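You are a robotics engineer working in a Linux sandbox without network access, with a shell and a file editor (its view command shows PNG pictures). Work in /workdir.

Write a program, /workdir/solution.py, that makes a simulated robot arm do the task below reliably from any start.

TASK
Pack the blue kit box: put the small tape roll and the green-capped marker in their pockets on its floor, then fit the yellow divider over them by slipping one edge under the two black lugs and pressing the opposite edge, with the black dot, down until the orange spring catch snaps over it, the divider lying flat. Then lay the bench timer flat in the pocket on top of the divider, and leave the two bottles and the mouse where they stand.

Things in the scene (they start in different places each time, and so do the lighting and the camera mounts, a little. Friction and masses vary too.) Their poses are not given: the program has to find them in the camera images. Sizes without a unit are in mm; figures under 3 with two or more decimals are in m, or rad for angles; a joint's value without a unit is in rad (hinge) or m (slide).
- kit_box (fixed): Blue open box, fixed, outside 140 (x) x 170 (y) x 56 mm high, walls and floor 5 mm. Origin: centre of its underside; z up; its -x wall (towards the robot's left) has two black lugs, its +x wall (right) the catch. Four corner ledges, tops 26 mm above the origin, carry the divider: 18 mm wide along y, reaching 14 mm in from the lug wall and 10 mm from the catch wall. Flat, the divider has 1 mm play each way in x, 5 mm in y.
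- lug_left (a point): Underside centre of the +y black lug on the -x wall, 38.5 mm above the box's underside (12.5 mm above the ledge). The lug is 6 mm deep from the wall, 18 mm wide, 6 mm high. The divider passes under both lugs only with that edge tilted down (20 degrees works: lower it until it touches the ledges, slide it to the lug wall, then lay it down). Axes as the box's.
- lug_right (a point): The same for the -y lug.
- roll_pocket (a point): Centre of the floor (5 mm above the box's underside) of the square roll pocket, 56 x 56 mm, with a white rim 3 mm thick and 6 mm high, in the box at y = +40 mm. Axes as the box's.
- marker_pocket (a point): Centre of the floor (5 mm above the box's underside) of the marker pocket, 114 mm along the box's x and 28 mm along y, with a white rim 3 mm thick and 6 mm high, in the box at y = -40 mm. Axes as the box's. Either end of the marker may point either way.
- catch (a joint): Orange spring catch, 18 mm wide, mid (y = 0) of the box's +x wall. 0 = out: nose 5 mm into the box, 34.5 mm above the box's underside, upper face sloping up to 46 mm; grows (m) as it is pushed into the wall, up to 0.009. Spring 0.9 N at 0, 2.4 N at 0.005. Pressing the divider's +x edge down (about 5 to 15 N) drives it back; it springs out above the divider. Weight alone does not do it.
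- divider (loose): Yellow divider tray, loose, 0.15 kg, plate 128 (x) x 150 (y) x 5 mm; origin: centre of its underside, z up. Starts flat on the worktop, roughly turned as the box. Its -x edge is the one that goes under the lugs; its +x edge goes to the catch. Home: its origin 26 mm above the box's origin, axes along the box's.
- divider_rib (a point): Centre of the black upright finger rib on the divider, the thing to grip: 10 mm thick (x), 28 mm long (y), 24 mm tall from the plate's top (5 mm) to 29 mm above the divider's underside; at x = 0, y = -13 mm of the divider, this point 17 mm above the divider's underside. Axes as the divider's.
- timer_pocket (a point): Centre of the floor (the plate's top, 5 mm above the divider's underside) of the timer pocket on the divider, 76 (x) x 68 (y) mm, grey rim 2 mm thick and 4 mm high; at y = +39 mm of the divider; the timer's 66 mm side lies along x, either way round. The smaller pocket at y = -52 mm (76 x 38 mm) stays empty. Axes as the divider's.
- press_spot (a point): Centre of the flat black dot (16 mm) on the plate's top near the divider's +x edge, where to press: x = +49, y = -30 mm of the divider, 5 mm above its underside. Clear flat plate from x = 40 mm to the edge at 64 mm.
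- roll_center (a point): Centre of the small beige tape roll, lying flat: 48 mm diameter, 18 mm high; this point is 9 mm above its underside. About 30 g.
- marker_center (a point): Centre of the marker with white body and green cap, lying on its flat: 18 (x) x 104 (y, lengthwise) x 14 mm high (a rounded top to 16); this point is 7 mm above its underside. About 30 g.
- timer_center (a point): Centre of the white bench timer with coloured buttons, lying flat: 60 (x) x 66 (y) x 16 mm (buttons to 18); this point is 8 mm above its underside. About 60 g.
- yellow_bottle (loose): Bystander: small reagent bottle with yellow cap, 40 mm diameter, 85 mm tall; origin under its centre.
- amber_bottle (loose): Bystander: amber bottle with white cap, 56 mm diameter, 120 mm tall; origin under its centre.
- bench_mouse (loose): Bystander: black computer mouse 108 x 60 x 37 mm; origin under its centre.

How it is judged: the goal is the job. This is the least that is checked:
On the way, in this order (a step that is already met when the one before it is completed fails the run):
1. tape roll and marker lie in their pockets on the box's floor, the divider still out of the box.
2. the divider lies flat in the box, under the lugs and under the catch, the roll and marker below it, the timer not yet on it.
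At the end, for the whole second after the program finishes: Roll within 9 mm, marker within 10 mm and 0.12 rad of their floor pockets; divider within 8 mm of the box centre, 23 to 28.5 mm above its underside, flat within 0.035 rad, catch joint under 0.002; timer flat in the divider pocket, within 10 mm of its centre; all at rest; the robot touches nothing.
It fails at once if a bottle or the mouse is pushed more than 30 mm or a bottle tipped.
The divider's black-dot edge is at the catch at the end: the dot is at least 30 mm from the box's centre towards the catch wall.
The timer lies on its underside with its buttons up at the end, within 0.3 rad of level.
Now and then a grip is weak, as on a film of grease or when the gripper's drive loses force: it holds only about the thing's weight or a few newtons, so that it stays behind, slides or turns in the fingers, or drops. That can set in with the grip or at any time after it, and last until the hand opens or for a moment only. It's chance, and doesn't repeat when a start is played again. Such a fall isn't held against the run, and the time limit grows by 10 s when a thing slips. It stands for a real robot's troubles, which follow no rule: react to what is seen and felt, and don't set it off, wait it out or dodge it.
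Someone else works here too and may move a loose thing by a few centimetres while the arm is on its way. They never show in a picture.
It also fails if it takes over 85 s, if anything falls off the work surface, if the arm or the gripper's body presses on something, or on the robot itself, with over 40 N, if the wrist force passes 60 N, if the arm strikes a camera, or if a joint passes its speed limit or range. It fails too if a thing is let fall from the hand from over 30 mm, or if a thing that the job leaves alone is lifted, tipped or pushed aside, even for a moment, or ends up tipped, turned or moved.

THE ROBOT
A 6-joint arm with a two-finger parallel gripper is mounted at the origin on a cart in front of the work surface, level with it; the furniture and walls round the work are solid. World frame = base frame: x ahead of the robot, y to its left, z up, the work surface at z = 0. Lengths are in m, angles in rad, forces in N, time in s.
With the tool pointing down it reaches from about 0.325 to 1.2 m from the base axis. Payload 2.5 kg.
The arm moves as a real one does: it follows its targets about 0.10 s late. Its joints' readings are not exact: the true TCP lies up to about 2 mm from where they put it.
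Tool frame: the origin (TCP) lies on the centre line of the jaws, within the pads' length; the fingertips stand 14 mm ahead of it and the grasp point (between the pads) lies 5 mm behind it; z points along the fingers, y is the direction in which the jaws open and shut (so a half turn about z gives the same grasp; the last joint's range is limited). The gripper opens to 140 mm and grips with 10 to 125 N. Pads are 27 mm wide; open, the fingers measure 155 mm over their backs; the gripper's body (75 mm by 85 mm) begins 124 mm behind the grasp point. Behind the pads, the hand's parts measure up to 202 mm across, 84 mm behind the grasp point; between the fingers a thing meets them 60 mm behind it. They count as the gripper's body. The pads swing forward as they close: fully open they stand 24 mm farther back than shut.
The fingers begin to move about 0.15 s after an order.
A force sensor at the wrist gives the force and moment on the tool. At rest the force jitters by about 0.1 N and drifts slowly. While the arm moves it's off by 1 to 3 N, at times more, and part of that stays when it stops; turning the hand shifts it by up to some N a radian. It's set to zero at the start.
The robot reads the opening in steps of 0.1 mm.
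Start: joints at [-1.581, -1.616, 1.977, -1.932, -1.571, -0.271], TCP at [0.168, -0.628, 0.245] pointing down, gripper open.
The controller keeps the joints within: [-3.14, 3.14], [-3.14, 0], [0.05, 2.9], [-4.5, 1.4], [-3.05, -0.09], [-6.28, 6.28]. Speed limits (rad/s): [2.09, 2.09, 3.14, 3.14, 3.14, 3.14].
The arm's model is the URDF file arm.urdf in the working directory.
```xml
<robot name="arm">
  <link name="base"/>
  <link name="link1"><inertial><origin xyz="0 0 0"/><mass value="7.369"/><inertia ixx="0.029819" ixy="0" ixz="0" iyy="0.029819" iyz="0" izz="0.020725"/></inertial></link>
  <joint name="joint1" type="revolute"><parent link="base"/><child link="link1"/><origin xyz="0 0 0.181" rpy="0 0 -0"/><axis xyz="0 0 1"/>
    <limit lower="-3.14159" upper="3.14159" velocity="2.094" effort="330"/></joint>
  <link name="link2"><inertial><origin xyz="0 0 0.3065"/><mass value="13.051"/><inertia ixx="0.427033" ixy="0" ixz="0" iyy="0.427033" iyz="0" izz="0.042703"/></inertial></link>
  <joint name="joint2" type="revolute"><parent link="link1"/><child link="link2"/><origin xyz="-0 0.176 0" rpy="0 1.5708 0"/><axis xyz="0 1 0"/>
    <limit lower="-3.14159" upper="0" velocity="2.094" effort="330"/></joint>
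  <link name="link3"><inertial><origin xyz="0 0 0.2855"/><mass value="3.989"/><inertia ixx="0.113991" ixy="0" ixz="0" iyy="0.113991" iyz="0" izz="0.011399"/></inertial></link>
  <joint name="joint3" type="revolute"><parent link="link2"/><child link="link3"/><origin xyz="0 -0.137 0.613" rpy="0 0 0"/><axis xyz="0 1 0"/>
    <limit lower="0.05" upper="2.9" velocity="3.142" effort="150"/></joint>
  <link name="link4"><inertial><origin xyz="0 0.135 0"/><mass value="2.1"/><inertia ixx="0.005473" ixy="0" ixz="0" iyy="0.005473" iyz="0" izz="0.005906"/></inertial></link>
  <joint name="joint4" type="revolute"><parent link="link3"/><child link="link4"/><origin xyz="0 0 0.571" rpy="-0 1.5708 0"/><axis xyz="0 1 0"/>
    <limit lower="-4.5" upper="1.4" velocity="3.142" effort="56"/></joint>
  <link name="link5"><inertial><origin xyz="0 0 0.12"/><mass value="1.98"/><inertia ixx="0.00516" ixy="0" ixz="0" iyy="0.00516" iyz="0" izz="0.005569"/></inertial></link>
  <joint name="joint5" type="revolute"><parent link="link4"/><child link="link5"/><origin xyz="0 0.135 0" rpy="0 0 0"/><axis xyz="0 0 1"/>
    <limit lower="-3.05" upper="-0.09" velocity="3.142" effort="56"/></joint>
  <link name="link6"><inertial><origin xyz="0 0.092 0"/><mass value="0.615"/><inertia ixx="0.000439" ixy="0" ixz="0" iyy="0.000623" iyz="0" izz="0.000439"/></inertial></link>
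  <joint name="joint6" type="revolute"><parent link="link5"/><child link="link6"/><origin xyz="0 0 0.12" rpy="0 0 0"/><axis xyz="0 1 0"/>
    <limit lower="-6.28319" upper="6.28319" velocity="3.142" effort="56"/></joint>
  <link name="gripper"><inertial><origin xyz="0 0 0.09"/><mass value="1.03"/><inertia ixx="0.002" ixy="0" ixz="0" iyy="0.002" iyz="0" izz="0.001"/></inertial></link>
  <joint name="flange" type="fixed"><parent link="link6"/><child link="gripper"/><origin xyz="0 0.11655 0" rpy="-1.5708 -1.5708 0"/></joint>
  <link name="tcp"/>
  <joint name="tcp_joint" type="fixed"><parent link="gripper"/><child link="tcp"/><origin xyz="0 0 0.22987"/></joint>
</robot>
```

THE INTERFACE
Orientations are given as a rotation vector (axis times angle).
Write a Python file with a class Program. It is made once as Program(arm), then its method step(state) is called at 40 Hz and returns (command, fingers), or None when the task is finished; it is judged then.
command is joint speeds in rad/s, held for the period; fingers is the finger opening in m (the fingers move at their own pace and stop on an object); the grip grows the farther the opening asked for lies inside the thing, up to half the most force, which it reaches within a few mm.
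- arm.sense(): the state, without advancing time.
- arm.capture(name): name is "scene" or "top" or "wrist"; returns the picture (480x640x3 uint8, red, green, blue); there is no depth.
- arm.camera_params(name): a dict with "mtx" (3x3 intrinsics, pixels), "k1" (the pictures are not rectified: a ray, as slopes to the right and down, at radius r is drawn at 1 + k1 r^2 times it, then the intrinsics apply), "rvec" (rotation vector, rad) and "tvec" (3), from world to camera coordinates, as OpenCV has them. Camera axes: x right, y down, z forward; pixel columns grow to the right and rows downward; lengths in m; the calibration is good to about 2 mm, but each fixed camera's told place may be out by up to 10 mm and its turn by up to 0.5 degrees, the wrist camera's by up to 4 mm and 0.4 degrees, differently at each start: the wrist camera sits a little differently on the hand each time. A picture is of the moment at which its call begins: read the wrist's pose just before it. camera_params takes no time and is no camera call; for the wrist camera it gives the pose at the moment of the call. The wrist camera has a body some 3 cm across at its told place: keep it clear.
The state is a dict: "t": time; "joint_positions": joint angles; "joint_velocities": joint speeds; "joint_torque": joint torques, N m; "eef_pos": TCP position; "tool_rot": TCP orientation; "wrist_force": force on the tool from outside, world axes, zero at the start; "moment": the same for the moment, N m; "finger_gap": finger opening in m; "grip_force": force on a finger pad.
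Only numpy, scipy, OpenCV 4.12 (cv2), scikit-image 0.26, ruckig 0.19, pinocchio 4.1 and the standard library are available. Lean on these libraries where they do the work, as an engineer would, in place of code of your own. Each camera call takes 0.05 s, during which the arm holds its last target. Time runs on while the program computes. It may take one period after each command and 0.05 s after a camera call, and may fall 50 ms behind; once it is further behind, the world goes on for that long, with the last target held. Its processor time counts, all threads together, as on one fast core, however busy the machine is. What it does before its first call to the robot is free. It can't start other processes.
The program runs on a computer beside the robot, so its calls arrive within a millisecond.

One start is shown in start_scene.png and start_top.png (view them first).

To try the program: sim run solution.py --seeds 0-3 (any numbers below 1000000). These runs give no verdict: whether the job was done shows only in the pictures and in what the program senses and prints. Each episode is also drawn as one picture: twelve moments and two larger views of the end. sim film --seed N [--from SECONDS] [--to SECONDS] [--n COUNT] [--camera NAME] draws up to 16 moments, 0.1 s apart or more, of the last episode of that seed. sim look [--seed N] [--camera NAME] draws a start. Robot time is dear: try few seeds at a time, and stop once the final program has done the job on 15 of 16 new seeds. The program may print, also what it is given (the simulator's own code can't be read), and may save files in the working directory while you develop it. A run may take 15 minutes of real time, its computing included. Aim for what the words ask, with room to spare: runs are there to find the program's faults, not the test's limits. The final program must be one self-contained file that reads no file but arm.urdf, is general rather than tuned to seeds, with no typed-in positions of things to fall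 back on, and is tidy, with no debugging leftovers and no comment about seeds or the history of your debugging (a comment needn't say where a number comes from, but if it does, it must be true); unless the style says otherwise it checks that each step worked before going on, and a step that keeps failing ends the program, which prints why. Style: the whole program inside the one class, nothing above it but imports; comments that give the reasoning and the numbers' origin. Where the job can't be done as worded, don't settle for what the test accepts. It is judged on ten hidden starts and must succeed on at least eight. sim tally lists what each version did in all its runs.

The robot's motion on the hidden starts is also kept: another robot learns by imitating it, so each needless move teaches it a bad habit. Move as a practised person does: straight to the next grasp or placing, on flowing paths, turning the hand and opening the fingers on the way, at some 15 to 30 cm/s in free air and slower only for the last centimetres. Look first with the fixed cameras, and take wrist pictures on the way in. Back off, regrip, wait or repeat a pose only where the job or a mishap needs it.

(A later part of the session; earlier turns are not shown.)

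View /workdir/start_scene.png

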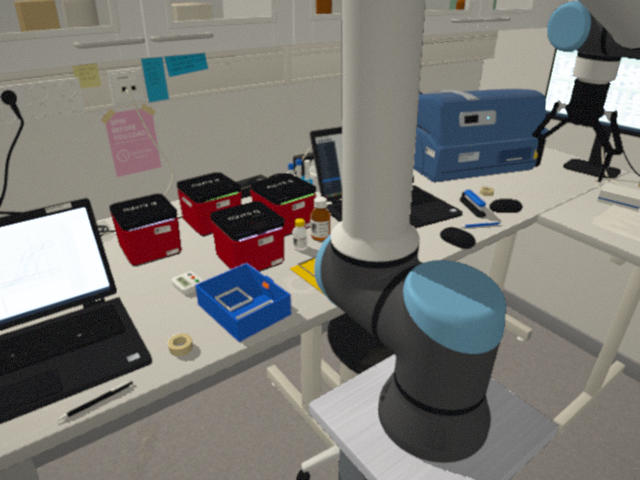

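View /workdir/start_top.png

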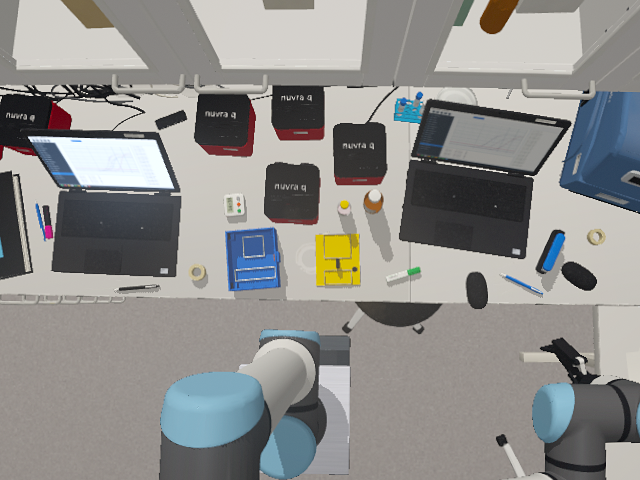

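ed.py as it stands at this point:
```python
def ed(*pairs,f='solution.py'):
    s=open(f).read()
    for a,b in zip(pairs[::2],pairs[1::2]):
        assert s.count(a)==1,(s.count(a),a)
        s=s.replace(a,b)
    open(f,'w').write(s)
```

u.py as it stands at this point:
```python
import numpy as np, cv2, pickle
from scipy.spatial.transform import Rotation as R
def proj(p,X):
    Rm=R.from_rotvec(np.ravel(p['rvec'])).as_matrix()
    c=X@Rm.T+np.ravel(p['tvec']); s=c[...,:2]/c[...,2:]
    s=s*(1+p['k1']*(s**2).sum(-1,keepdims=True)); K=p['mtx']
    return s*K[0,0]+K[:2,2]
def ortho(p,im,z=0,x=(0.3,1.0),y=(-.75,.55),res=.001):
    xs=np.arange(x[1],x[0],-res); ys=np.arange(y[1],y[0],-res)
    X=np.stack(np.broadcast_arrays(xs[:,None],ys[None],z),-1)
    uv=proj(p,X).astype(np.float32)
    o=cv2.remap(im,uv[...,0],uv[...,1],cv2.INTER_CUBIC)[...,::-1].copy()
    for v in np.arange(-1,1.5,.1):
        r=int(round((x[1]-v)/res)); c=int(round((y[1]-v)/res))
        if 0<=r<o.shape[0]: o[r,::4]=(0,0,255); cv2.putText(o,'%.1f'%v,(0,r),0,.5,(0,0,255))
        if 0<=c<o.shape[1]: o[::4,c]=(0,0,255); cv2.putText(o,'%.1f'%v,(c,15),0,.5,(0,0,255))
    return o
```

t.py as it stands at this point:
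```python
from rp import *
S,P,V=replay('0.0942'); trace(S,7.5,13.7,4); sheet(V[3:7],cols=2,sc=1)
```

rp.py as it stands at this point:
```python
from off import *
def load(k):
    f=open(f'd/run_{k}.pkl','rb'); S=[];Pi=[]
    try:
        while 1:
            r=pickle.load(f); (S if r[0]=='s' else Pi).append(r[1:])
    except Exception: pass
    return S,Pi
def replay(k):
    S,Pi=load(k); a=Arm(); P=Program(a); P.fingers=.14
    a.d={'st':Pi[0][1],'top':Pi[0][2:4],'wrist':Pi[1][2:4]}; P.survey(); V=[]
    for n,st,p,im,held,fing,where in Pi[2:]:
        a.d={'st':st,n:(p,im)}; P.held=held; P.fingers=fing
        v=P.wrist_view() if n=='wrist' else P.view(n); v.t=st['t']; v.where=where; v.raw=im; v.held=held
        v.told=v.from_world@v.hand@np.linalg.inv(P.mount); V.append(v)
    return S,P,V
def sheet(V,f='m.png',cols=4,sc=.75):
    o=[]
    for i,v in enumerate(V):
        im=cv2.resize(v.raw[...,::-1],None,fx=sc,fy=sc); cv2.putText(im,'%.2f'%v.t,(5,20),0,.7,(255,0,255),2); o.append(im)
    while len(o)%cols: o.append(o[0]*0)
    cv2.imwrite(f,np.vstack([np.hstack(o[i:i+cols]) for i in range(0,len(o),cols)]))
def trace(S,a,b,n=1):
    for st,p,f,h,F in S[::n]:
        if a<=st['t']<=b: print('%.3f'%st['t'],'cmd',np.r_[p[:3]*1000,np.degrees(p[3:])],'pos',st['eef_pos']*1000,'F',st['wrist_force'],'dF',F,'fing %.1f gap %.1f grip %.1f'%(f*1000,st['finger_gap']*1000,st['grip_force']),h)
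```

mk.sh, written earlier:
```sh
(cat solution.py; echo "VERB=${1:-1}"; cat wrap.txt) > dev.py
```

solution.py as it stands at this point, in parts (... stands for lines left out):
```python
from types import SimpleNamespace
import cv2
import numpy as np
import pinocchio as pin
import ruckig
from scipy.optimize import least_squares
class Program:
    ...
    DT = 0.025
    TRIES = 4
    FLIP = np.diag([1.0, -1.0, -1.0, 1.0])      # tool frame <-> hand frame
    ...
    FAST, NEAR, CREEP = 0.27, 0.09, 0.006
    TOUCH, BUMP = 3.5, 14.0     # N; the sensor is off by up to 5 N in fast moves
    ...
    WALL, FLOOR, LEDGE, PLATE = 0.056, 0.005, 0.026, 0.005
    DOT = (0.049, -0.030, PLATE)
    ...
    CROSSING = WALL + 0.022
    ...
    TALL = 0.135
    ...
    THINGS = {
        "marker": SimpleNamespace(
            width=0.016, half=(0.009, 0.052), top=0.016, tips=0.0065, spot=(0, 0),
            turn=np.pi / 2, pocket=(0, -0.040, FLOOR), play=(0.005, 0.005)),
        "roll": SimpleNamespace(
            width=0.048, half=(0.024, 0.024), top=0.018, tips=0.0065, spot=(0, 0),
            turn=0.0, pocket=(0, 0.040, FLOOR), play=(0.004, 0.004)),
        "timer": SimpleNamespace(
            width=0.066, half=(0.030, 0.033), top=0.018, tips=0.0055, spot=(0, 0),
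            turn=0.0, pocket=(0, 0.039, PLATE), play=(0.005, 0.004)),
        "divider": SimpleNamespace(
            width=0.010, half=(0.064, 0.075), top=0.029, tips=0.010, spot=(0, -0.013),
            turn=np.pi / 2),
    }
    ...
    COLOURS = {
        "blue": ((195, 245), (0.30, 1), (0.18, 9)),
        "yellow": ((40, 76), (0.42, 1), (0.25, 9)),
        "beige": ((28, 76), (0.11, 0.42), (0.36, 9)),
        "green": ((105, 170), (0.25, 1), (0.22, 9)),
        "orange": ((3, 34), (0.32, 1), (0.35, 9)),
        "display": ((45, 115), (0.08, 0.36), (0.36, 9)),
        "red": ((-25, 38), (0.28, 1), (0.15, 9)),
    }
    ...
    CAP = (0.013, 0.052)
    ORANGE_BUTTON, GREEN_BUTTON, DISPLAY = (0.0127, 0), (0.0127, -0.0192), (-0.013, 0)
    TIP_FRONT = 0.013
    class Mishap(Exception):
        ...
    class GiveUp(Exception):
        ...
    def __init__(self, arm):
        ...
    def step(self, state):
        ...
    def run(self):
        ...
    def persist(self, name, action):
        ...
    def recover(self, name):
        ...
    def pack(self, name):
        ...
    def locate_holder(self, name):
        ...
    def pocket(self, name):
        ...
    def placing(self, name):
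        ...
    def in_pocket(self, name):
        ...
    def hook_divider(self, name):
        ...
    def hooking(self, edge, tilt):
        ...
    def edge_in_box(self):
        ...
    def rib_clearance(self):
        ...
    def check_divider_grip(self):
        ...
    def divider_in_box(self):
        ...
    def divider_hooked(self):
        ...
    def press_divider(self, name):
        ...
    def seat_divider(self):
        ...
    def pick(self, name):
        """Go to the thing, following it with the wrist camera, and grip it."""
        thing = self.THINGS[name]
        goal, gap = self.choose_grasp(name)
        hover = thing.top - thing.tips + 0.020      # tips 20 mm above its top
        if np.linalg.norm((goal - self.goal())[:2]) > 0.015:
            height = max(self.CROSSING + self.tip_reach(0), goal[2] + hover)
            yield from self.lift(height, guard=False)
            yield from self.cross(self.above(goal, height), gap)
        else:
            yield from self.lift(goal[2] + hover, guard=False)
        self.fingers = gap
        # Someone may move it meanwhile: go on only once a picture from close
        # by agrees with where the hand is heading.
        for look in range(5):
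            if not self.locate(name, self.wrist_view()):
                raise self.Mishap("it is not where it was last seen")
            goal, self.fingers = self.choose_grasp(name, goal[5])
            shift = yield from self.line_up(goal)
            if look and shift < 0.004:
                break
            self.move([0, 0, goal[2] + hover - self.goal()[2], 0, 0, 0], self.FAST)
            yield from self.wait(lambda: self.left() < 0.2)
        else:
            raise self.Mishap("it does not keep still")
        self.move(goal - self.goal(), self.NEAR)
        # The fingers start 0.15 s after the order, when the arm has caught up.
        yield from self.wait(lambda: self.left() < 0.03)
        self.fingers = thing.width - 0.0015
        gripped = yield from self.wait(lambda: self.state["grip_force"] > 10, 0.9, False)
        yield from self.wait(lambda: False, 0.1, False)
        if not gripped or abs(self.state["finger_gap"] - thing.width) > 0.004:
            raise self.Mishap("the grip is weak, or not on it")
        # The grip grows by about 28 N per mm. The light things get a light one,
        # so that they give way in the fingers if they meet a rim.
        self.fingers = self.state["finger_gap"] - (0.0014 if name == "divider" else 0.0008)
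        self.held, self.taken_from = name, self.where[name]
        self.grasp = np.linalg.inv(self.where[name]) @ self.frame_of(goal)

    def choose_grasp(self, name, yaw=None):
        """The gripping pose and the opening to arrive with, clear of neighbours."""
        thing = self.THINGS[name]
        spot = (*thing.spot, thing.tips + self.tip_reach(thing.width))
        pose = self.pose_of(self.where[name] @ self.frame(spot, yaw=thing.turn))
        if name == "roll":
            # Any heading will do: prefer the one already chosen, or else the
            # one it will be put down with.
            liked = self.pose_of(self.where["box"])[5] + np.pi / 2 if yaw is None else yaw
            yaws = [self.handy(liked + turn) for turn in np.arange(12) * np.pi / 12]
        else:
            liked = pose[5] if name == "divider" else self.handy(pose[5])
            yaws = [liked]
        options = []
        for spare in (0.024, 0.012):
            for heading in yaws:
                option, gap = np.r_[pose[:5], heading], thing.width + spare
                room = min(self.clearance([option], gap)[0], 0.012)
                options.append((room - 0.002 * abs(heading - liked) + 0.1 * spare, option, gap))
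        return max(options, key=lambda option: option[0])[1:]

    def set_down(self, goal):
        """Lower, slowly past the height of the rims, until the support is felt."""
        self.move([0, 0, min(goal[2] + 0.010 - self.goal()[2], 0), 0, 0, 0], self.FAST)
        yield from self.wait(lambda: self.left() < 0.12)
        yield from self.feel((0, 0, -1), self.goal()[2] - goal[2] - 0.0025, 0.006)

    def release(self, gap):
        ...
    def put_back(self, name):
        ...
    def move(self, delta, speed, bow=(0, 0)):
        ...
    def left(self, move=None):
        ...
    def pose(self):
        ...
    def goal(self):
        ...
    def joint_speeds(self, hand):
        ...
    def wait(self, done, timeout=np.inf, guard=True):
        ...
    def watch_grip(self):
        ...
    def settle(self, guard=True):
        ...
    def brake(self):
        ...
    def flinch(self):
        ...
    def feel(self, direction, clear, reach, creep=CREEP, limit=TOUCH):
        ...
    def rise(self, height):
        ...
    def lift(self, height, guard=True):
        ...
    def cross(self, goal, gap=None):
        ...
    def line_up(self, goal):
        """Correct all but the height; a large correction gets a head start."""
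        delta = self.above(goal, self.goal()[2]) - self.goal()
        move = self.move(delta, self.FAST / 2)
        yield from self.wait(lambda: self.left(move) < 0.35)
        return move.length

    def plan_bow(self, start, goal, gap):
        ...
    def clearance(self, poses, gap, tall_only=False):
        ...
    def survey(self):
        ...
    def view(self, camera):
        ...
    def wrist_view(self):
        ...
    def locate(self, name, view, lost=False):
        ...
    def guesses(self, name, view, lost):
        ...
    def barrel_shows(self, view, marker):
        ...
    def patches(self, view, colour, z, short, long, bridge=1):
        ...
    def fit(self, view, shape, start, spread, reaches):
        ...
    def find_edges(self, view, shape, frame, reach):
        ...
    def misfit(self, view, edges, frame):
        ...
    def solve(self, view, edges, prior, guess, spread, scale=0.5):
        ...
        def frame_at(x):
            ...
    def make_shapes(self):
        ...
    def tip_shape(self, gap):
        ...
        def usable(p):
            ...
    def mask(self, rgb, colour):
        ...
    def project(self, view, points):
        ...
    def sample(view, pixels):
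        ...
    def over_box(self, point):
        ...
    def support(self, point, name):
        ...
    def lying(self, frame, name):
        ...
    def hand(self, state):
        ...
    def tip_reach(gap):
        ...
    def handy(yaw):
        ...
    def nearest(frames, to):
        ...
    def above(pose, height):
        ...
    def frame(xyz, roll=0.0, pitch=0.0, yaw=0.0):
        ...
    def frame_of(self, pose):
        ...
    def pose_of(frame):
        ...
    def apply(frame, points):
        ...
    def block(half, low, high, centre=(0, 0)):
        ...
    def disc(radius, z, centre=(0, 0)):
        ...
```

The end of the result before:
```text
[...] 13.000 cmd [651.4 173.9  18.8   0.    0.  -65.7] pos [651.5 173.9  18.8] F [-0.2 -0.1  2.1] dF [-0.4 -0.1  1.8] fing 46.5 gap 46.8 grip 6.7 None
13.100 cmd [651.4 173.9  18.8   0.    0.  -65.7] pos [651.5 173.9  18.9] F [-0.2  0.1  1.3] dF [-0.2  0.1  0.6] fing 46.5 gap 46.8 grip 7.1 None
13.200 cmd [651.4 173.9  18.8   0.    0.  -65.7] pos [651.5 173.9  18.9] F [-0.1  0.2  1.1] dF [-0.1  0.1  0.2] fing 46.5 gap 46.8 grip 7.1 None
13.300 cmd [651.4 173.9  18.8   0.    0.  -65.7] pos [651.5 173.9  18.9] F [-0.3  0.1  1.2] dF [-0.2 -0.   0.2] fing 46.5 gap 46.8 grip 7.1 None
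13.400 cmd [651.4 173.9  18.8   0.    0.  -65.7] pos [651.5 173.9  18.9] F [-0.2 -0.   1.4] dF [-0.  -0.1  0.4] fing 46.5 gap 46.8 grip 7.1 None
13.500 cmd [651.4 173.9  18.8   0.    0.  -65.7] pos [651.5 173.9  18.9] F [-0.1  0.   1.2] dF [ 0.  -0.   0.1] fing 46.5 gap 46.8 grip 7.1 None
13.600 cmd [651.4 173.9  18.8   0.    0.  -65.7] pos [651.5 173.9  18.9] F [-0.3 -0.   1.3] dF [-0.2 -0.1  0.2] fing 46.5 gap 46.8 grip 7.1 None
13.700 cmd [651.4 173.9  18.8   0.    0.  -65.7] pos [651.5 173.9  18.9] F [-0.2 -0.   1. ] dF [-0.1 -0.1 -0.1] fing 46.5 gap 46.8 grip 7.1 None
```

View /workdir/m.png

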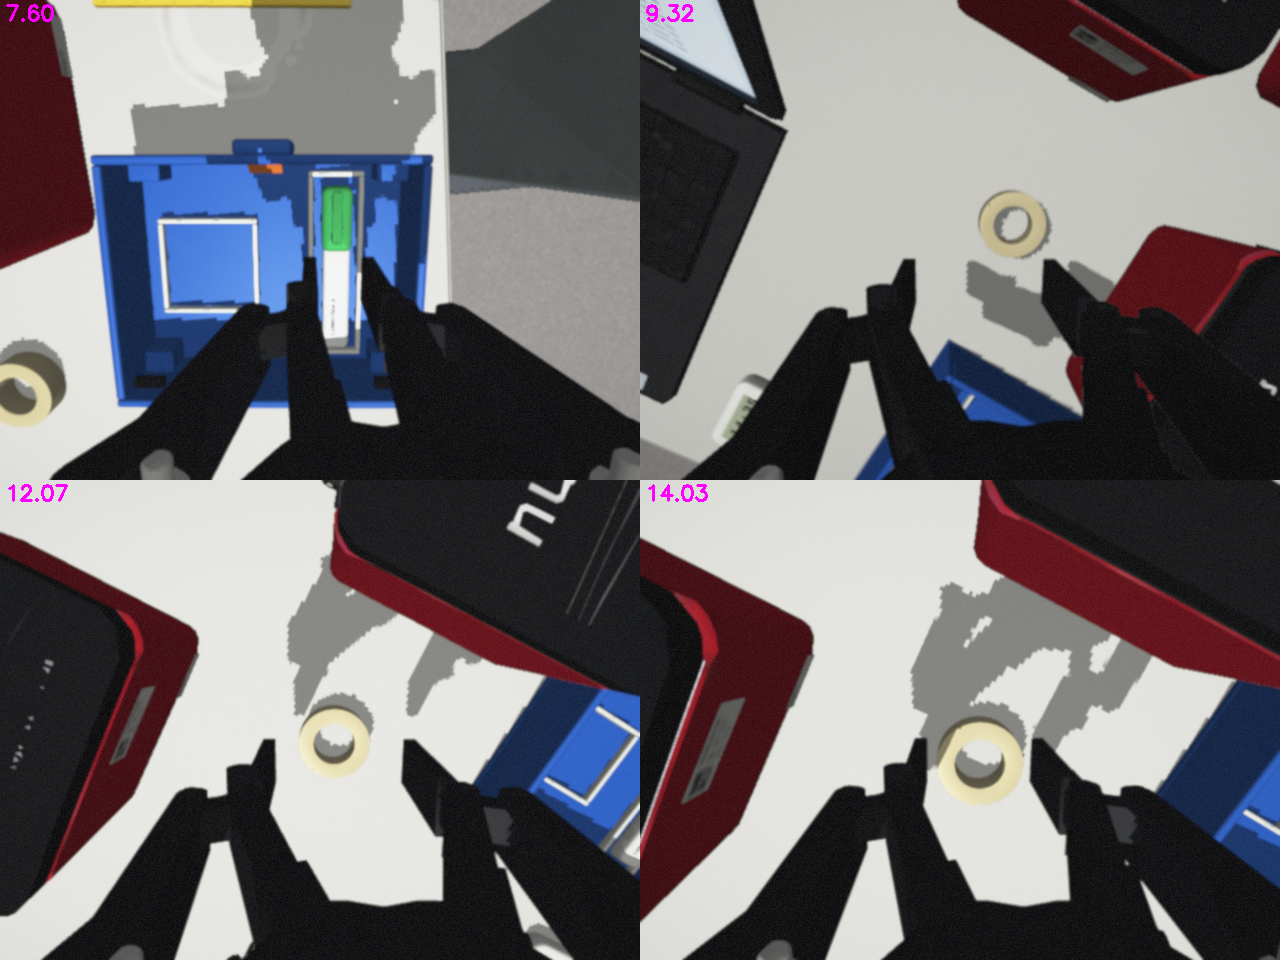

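```bash
cd /workdir; python3 - <<'E'
from ed import ed
s=open('solution.py').read()
a=s.index('    def choose_grasp'); b=s.index('    def set_down')
ed(s[a:b],'''    def choose_grasp(self, name, chosen=None):
        """The gripping pose and the opening to arrive with, clear of neighbours."""
        thing = self.THINGS[name]
        spot = (*thing.spot, thing.tips + self.tip_reach(thing.width))
        pose = self.pose_of(self.where[name] @ self.frame(spot, yaw=thing.turn))
        if name != "divider":
            pose[5] = self.handy(pose[5])
        headings, ends, enough = [pose[5]], [pose[5]], 0.008
        if name == "roll":
            # Any heading will do. At first take one that the hand turns through
            # anyway, with room to spare; keep to it unless it gets tight.
            ends = [chosen] * 2
            if chosen is None:
                ends, enough = [self.goal()[5], self.pose_of(self.where["box"])[5] + np.pi / 2], 0.035
            headings = [self.handy(ends[1] + turn) for turn in np.arange(12) * np.pi / 12]
        options = []
        for spare in (0.024, 0.012):
            for heading in headings:
                option, gap = np.r_[pose[:5], heading], thing.width + spare
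                room = min(self.clearance([option], gap)[0], enough)
                turning = np.sum(np.abs(heading - np.array(ends))) + 0.1 * abs(heading - ends[-1])
                options.append((room + 0.7 * spare - 0.006 * turning, option, gap))
        return max(options, key=lambda option: option[0])[1:]

''','thing.width - 0.0015','thing.width - 0.003',
'self.move(delta, self.FAST / 2)','self.move(delta, self.FAST)')
E
cat > t.py <<'E'
from u import *
log,pics=pickle.load(open('d/fly.pkl','rb'))
def o(i,z):
    _,p,st,im=pics[i]; X=np.stack(np.broadcast_arrays(np.arange(.63,.71,.0005)[:,None],np.arange(0.03,.075,.0005)[None],z),-1)
    uv=proj(p,X).astype(np.float32); return cv2.remap(im,uv[...,0],uv[...,1],1).mean(-1).ravel()
for z in np.arange(.09,.17,.005): print(round(z,3),np.corrcoef(o(11,z),o(12,z))[0,1].round(2),np.corrcoef(o(11,z),o(10,z))[0,1].round(2))
E
python3 t.py; sh mk.sh; sim run dev.py --seeds 2
```

```text
0.09 0.32 -0.03
0.095 0.26 0.01
0.1 0.2 0.03
0.105 0.15 0.06
0.11 0.1 0.14
0.115 0.04 0.23
0.12 -0.02 0.31
0.125 -0.04 0.4
0.13 -0.02 0.47
0.135 nan 0.32
0.14 nan 0.23
0.145 nan 0.16
0.15 nan 0.11
0.155 nan 0.12
0.16 nan 0.16
0.165 nan 0.17
0.17 nan 0.18
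seed 2: ran (32.65 s)
  peaks (forces smoothed over 0.04 s; joint_speed as a share of its limit): {'wrist_N': 22.59, 'joint_speed': 0.68}; upsets: ['roll was moved 19 mm at 8.2 s']
  printed:
    log 0.0942
       [1.82] locate marker True [414.7, -334.4, 0.0, 0.0, 0.0, -158.7] inbox 
       [2.33] locate marker True [414.6, -335.9, 0.0, 0.0, 0.0, -158.8] inbox 
       [3.33] picked marker gap 14.9 F 53 mount [-3.2, -1.1, -0.5, -0.0, -0.0, -0.0]
       [5.58] locate box True [453.2, 111.4, 0.0, 0.0, 0.0, -95.7] inbox 
       [7.08] feel True F [-2.7  0.5 10.8] obj [-0.0, -39.9, 5.2, 0.0, 0.0, -90.0] 
       [7.62] locate marker True [413.3, 115.4, 5.0, 0.0, -0.0, 174.2] inbox [0.0, -40.0, 5.0, 0.0, 0.0, -90.1]
       [8.75] locate roll True [652.6, 174.2, 0.0, 0.0, -0.0, 8.9] inbox 
       [9.28] locate roll True [651.6, 173.9, 0.0, 0.0, -0.0, 9.3] inbox 
       [10.28] picked roll gap 45.9 F 23 mount [-3.2, -1.2, -0.6, -0.0, -0.0, -0.1]
       [10.68] bow [-0.00695576  0.01660173]
       [11.68] locate box True [452.3, 109.8, 0.0, 0.0, 0.0, -95.3] inbox 
       [13.12] feel True F [-1.   0.   4.5] obj [0.0, 40.0, 5.2, 0.0, 0.0, -179.9] 
       [13.70] locate roll True [491.7, 106.0, 5.0, 0.0, 0.0, -2.6] inbox [0.2, 39.5, 5.0, 0.0, -0.0, 92.7]
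       [14.72] locate divider True [457.6, -110.8, 0.0, 0.0, 0.0, -96.3] inbox 
       [15.18] locate divider True [457.7, -109.5, 0.0, 0.0, 0.0, -96.2] inbox 
       [16.25] picked divider gap 8.3 F 34 mount [-3.1, -1.2, -0.6, -0.0, -0.0, -0.1]
       [17.68] inhand [0.1, 0.5, 0.1, 0.6, 0.1, -0.1]
       [18.93] feel True F [-1.1 -0.2  3.5] obj [5.6, 0.0, 48.8, 0.0, -20.0, -0.0] [-54.5  27.1]
       [19.90] feel True F [-1.3 -3.8  1.5] obj [-4.1, -0.1, 49.6, -0.0, -20.0, -0.0] [-64.1  27.8]
       [21.45] locate divider True [452.1, 111.2, 33.4, 0.2, -1.7, -95.7] inbox [-1.4, -0.3, 33.4, 0.2, -1.7, -0.3]
       [24.55] feel True F [-6.   0.1 22.8] obj 45.1 
       [24.88] locate divider True [452.6, 110.9, 27.5, 0.8, -0.9, -95.5] inbox [-1.0, 0.1, 27.5, 0.8, -0.9, -0.2]
       [26.10] locate timer True [410.8, 281.1, 0.0, 0.0, 0.0, -94.6] inbox 
       [26.60] locate timer True [410.8, 280.3, 0.0, 0.0, 0.0, -94.4] inbox 
       [27.62] picked timer gap 64.2 F 34 mount [-3.1, -1.2, -0.7, -0.0, -0.0, -0.1]
       [30.40] feel True F [-1.3  0.3  5.3] obj [-0.9, 39.2, 31.5, -0.0, 0.0, 89.8] 
       [30.90] locate timer True [490.8, 107.1, 31.0, 0.0, 0.0, -5.5] inbox [-0.9, 38.6, 31.0, 0.0, -0.0, 89.9]
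seed 2 drawn, picture: /workdir/pics/film_19_2.png
1 run
numpy/lib/_function_base_impl.py:3065: RuntimeWarning: invalid value encountered in divide
  c /= stddev[:, None]
numpy/lib/_function_base_impl.py:3066: RuntimeWarning: invalid value encountered in divide
  c /= stddev[None, :]
```

View /workdir/pics/film_19_2.png

```bash
cd /workdir; cat > pl.py <<'E'
from rp import *
def plot(S,f='m2.png'):
    t=np.array([s[0]['t'] for s in S]); p=np.array([s[0]['eef_pos'] for s in S]); F=np.array([s[0]['wrist_force'] for s in S])
    v=np.r_[0,np.linalg.norm(np.diff(p,axis=0),axis=1)/np.diff(t)]
    rows=[('speed 0..0.4',[v],0,.4),('z 0..0.25',[p[:,2]],0,.25),('F -10..30',F.T,-10,30),('gap 0..100, grip',[[s[0]['finger_gap']*1000 for s in S],[s[0]['grip_force'] for s in S]],0,100)]
    W=1900;o=np.full((250*4,W,3),255,np.uint8)
    for k in range(int(t[-1])+1): x=int(k/t[-1]*W); o[:,x:x+1]=220; cv2.putText(o,str(k),(x,995),0,.4,(0,0,0))
    for i,(n,ys,a,b) in enumerate(rows):
        cv2.putText(o,n,(5,250*i+15),0,.5,(0,0,0)); o[250*i+245]=150
        for y,c in zip(ys,((255,0,0),(0,150,0),(0,0,255))): cv2.polylines(o,[np.c_[t/t[-1]*W,250*i+245-(np.array(y)-a)/(b-a)*240].astype(np.int32)],False,c)
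    cv2.imwrite(f,o)
E
cat > t.py <<'E'
from pl import *
S,P,V=replay('0.0942'); plot(S); sheet([v for v in V if v.t>17 and v.t<26]+V[-1:],cols=2,sc=1.3); trace(S,19.7,21.2,2)
E
python3 t.py
```

View /workdir/m.png

View /workdir/m2.png

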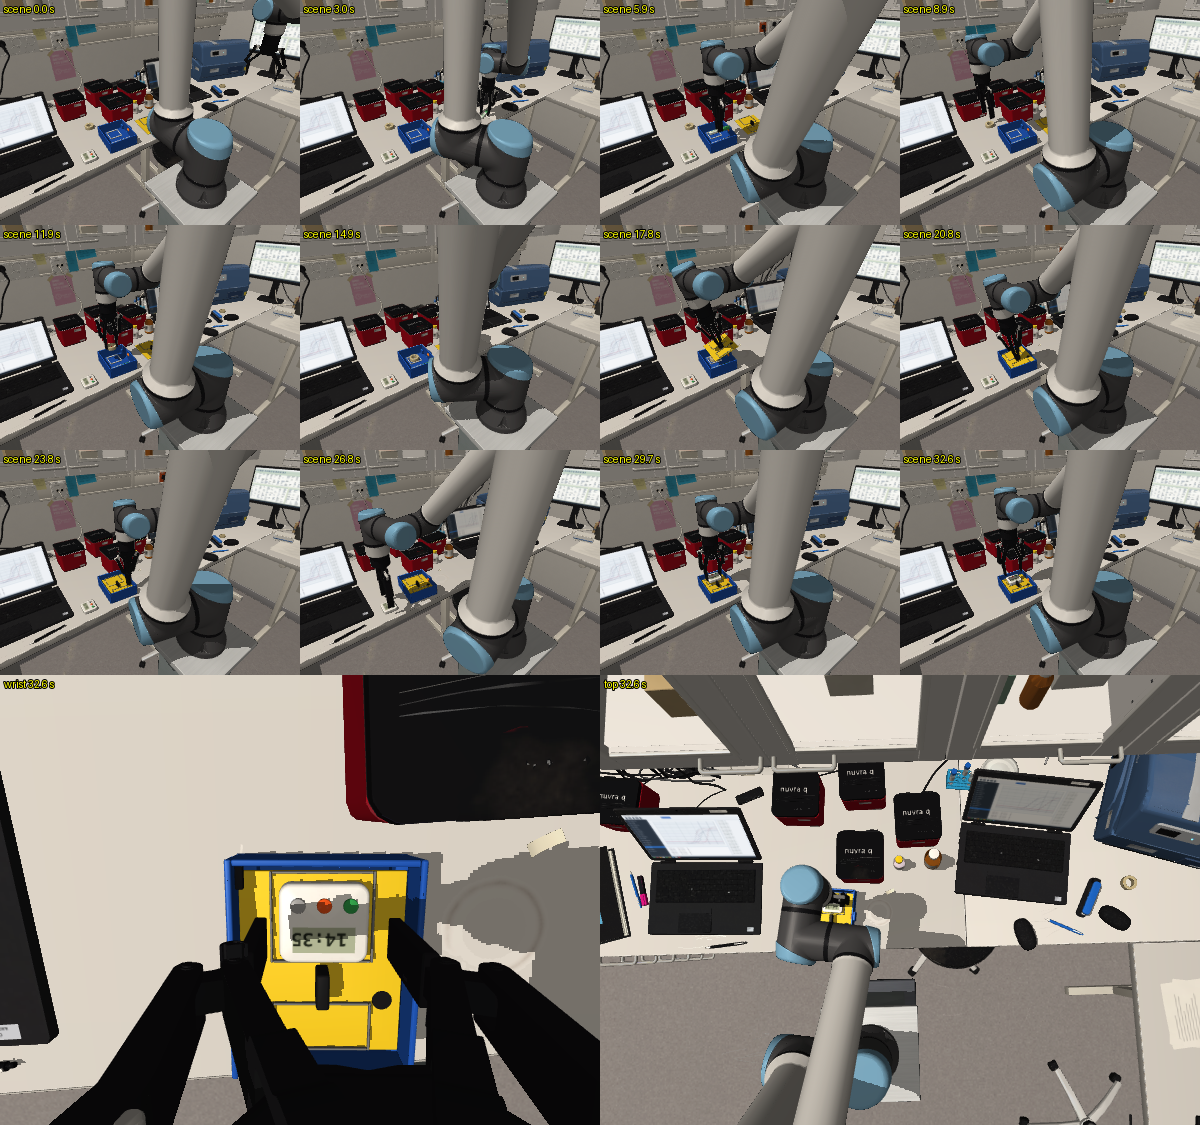

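```text
19.700 cmd [440.2 123.2  72.3 -20.1   0.6  -5.4] pos [440.1 122.5  72.3] F [-0.5  1.5 -1.7] dF [-0.3 -0.2  0. ] fing 6.9 gap 8.2 grip 34.8 divider
19.750 cmd [440.2 123.5  72.3 -20.1   0.6  -5.4] pos [440.1 122.8  72.3] F [-0.4  1.6 -1.5] dF [-0.2 -0.1  0.2] fing 6.9 gap 8.2 grip 34.8 divider
19.800 cmd [440.2 123.8  72.3 -20.1   0.6  -5.4] pos [440.1 123.1  72.3] F [-0.3  1.6 -1.3] dF [-0.1 -0.1  0.4] fing 6.9 gap 8.2 grip 34.8 divider
19.850 cmd [440.3 124.1  72.3 -20.1   0.6  -5.4] pos [440.1 123.4  72.3] F [-0.9  0.  -1.2] dF [-0.7 -1.7  0.5] fing 6.9 gap 8.2 grip 34.8 divider
19.900 cmd [440.1 123.4  72.3 -20.2   0.6  -5.4] pos [440.1 123.5  72.3] F [-1.5 -2.1 -0.2] dF [-1.3 -3.8  1.5] fing 6.9 gap 8.2 grip 34.9 divider
19.950 cmd [440.1 123.3  72.2 -20.    0.6  -5.4] pos [440.1 123.6  72.3] F [-0.7 -2.4 -0.5] dF [-0.3 -3.2  0.9] fing 6.9 gap 8.2 grip 34.9 divider
20.000 cmd [440.  122.9  71.8 -19.5   0.6  -5.4] pos [440.1 123.4  72.3] F [ 0.   0.2 -1.8] dF [ 0.5 -0.2 -0.5] fing 6.9 gap 8.2 grip 34.9 divider
20.050 cmd [440.  122.4  71.1 -18.8   0.6  -5.4] pos [440.1 123.3  72.1] F [-0.1  1.2 -1.5] dF [ 0.3  0.8 -0.2] fing 6.9 gap 8.2 grip 34.9 divider
20.100 cmd [440.  121.9  70.3 -18.1   0.6  -5.4] pos [440.  123.   71.7] F [-0.3  1.2 -1.7] dF [-0.   0.6 -0.3] fing 6.9 gap 8.2 grip 34.9 divider
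20.150 cmd [439.9 121.3  69.6 -17.3   0.6  -5.4] pos [440.  122.5  71.1] F [ 0.1  0.9 -1.7] dF [ 0.4  0.2 -0.3] fing 6.9 gap 8.2 grip 34.9 divider
20.200 cmd [439.9 120.8  68.9 -16.5   0.6  -5.4] pos [439.9 122.   70.4] F [-0.1  1.9 -1.3] dF [0.1 1.2 0.2] fing 6.9 gap 8.2 grip 34.9 divider
20.250 cmd [439.8 120.3  68.1 -15.8   0.6  -5.4] pos [439.9 121.5  69.7] F [ 0.2  1.4 -1.3] dF [0.4 0.5 0.2] fing 6.9 gap 8.2 grip 34.9 divider
20.300 cmd [439.8 119.7  67.4 -15.    0.6  -5.4] pos [439.8 121.   69. ] F [-0.3  1.2 -1.2] dF [-0.2  0.1  0.3] fing 6.9 gap 8.2 grip 34.9 divider
20.350 cmd [439.8 119.2  66.7 -14.3   0.6  -5.4] pos [439.8 120.4  68.3] F [-0.   1.  -1.4] dF [ 0.1 -0.1 -0. ] fing 6.9 gap 8.2 grip 34.9 divider
20.400 cmd [439.7 118.7  65.9 -13.5   0.6  -5.3] pos [439.7 119.9  67.5] F [ 0.4  1.9 -1.4] dF [0.5 0.8 0. ] fing 6.9 gap 8.2 grip 34.9 divider
20.450 cmd [439.7 118.1  65.2 -12.8   0.6  -5.3] pos [439.7 119.4  66.8] F [-0.3  1.8 -1. ] dF [-0.2  0.5  0.4] fing 6.9 gap 8.2 grip 34.9 divider
20.500 cmd [439.6 117.6  64.5 -12.    0.6  -5.3] pos [439.6 118.8  66.1] F [-0.5  2.6 -1.7] dF [-0.5  1.2 -0.3] fing 6.9 gap 8.2 grip 34.9 divider
20.550 cmd [439.6 117.1  63.7 -11.2   0.6  -5.3] pos [439.6 118.3  65.3] F [-0.2  1.9 -1.9] dF [ 0.   0.4 -0.4] fing 6.9 gap 8.2 grip 34.9 divider
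20.600 cmd [439.6 116.5  63.  -10.5   0.6  -5.3] pos [439.5 117.8  64.6] F [ 0.1  2.6 -1.8] dF [ 0.4  1.  -0.1] fing 6.9 gap 8.2 grip 34.9 divider
20.650 cmd [439.5 116.   62.3  -9.7   0.6  -5.3] pos [439.5 117.2  63.9] F [-0.2  3.  -1.6] dF [0.  1.2 0.1] fing 6.9 gap 8.2 grip 34.9 divider
20.700 cmd [439.5 115.5  61.5  -9.    0.6  -5.3] pos [439.4 116.7  63.1] F [ 0.4  3.  -2.2] dF [ 0.7  1.1 -0.5] fing 6.9 gap 8.2 grip 34.9 divider
20.750 cmd [439.4 115.   60.9  -8.2   0.6  -5.3] pos [439.4 116.2  62.4] F [-0.1  2.7 -1.5] dF [0.  0.6 0.3] fing 6.9 gap 8.2 grip 34.9 divider
20.800 cmd [439.4 114.6  60.4  -7.8   0.6  -5.3] pos [439.3 115.7  61.6] F [-0.3  2.1 -1.7] dF [-0.2 -0.1  0.1] fing 6.9 gap 8.2 grip 34.9 divider
20.850 cmd [439.4 114.6  60.3  -7.6   0.6  -5.3] pos [439.3 115.2  61. ] F [-0.4  1.2 -2. ] dF [-0.2 -1.  -0.2] fing 6.9 gap 8.2 grip 34.9 divider
20.900 cmd [439.4 114.5  60.3  -7.6   0.6  -5.3] pos [439.2 114.8  60.5] F [-0.8  0.5 -1.7] dF [-0.6 -1.4  0.1] fing 6.9 gap 8.2 grip 34.9 divider
20.950 cmd [439.4 114.5  60.3  -7.6   0.6  -5.3] pos [439.2 114.6  60.3] F [-0.1  1.4 -1.8] dF [ 0.2 -0.4 -0.1] fing 6.9 gap 8.2 grip 34.9 divider
21.000 cmd [439.4 114.5  60.3  -7.6   0.6  -5.3] pos [439.2 114.5  60.2] F [-0.1  2.  -1.7] dF [0.2 0.3 0.1] fing 30.0 gap 8.2 grip 34.9 None
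21.050 cmd [439.4 114.5  60.3  -7.6   0.6  -5.3] pos [439.2 114.5  60.2] F [-0.2  2.4 -1.6] dF [0.1 0.5 0.1] fing 30.0 gap 8.2 grip 34.9 None
21.100 cmd [439.4 114.5  60.3  -7.6   0.6  -5.3] pos [439.2 114.5  60.2] F [-0.   2.4 -1.9] dF [ 0.2  0.5 -0.1] fing 30.0 gap 8.2 grip 34.9 None
21.150 cmd [439.4 114.5  60.3  -7.6   0.6  -5.3] pos [439.3 114.5  60.2] F [-0.3  2.1 -2. ] dF [-0.1  0.1 -0.2] fing 30.0 gap 8.2 grip 34.9 None
21.200 cmd [439.4 114.5  60.4  -7.6   0.6  -5.3] pos [439.3 114.5  60.2] F [-0.5  2.2 -0.1] dF [-0.3  0.2  1.5] fing 30.0 gap 18.1 grip 0.0 None
```

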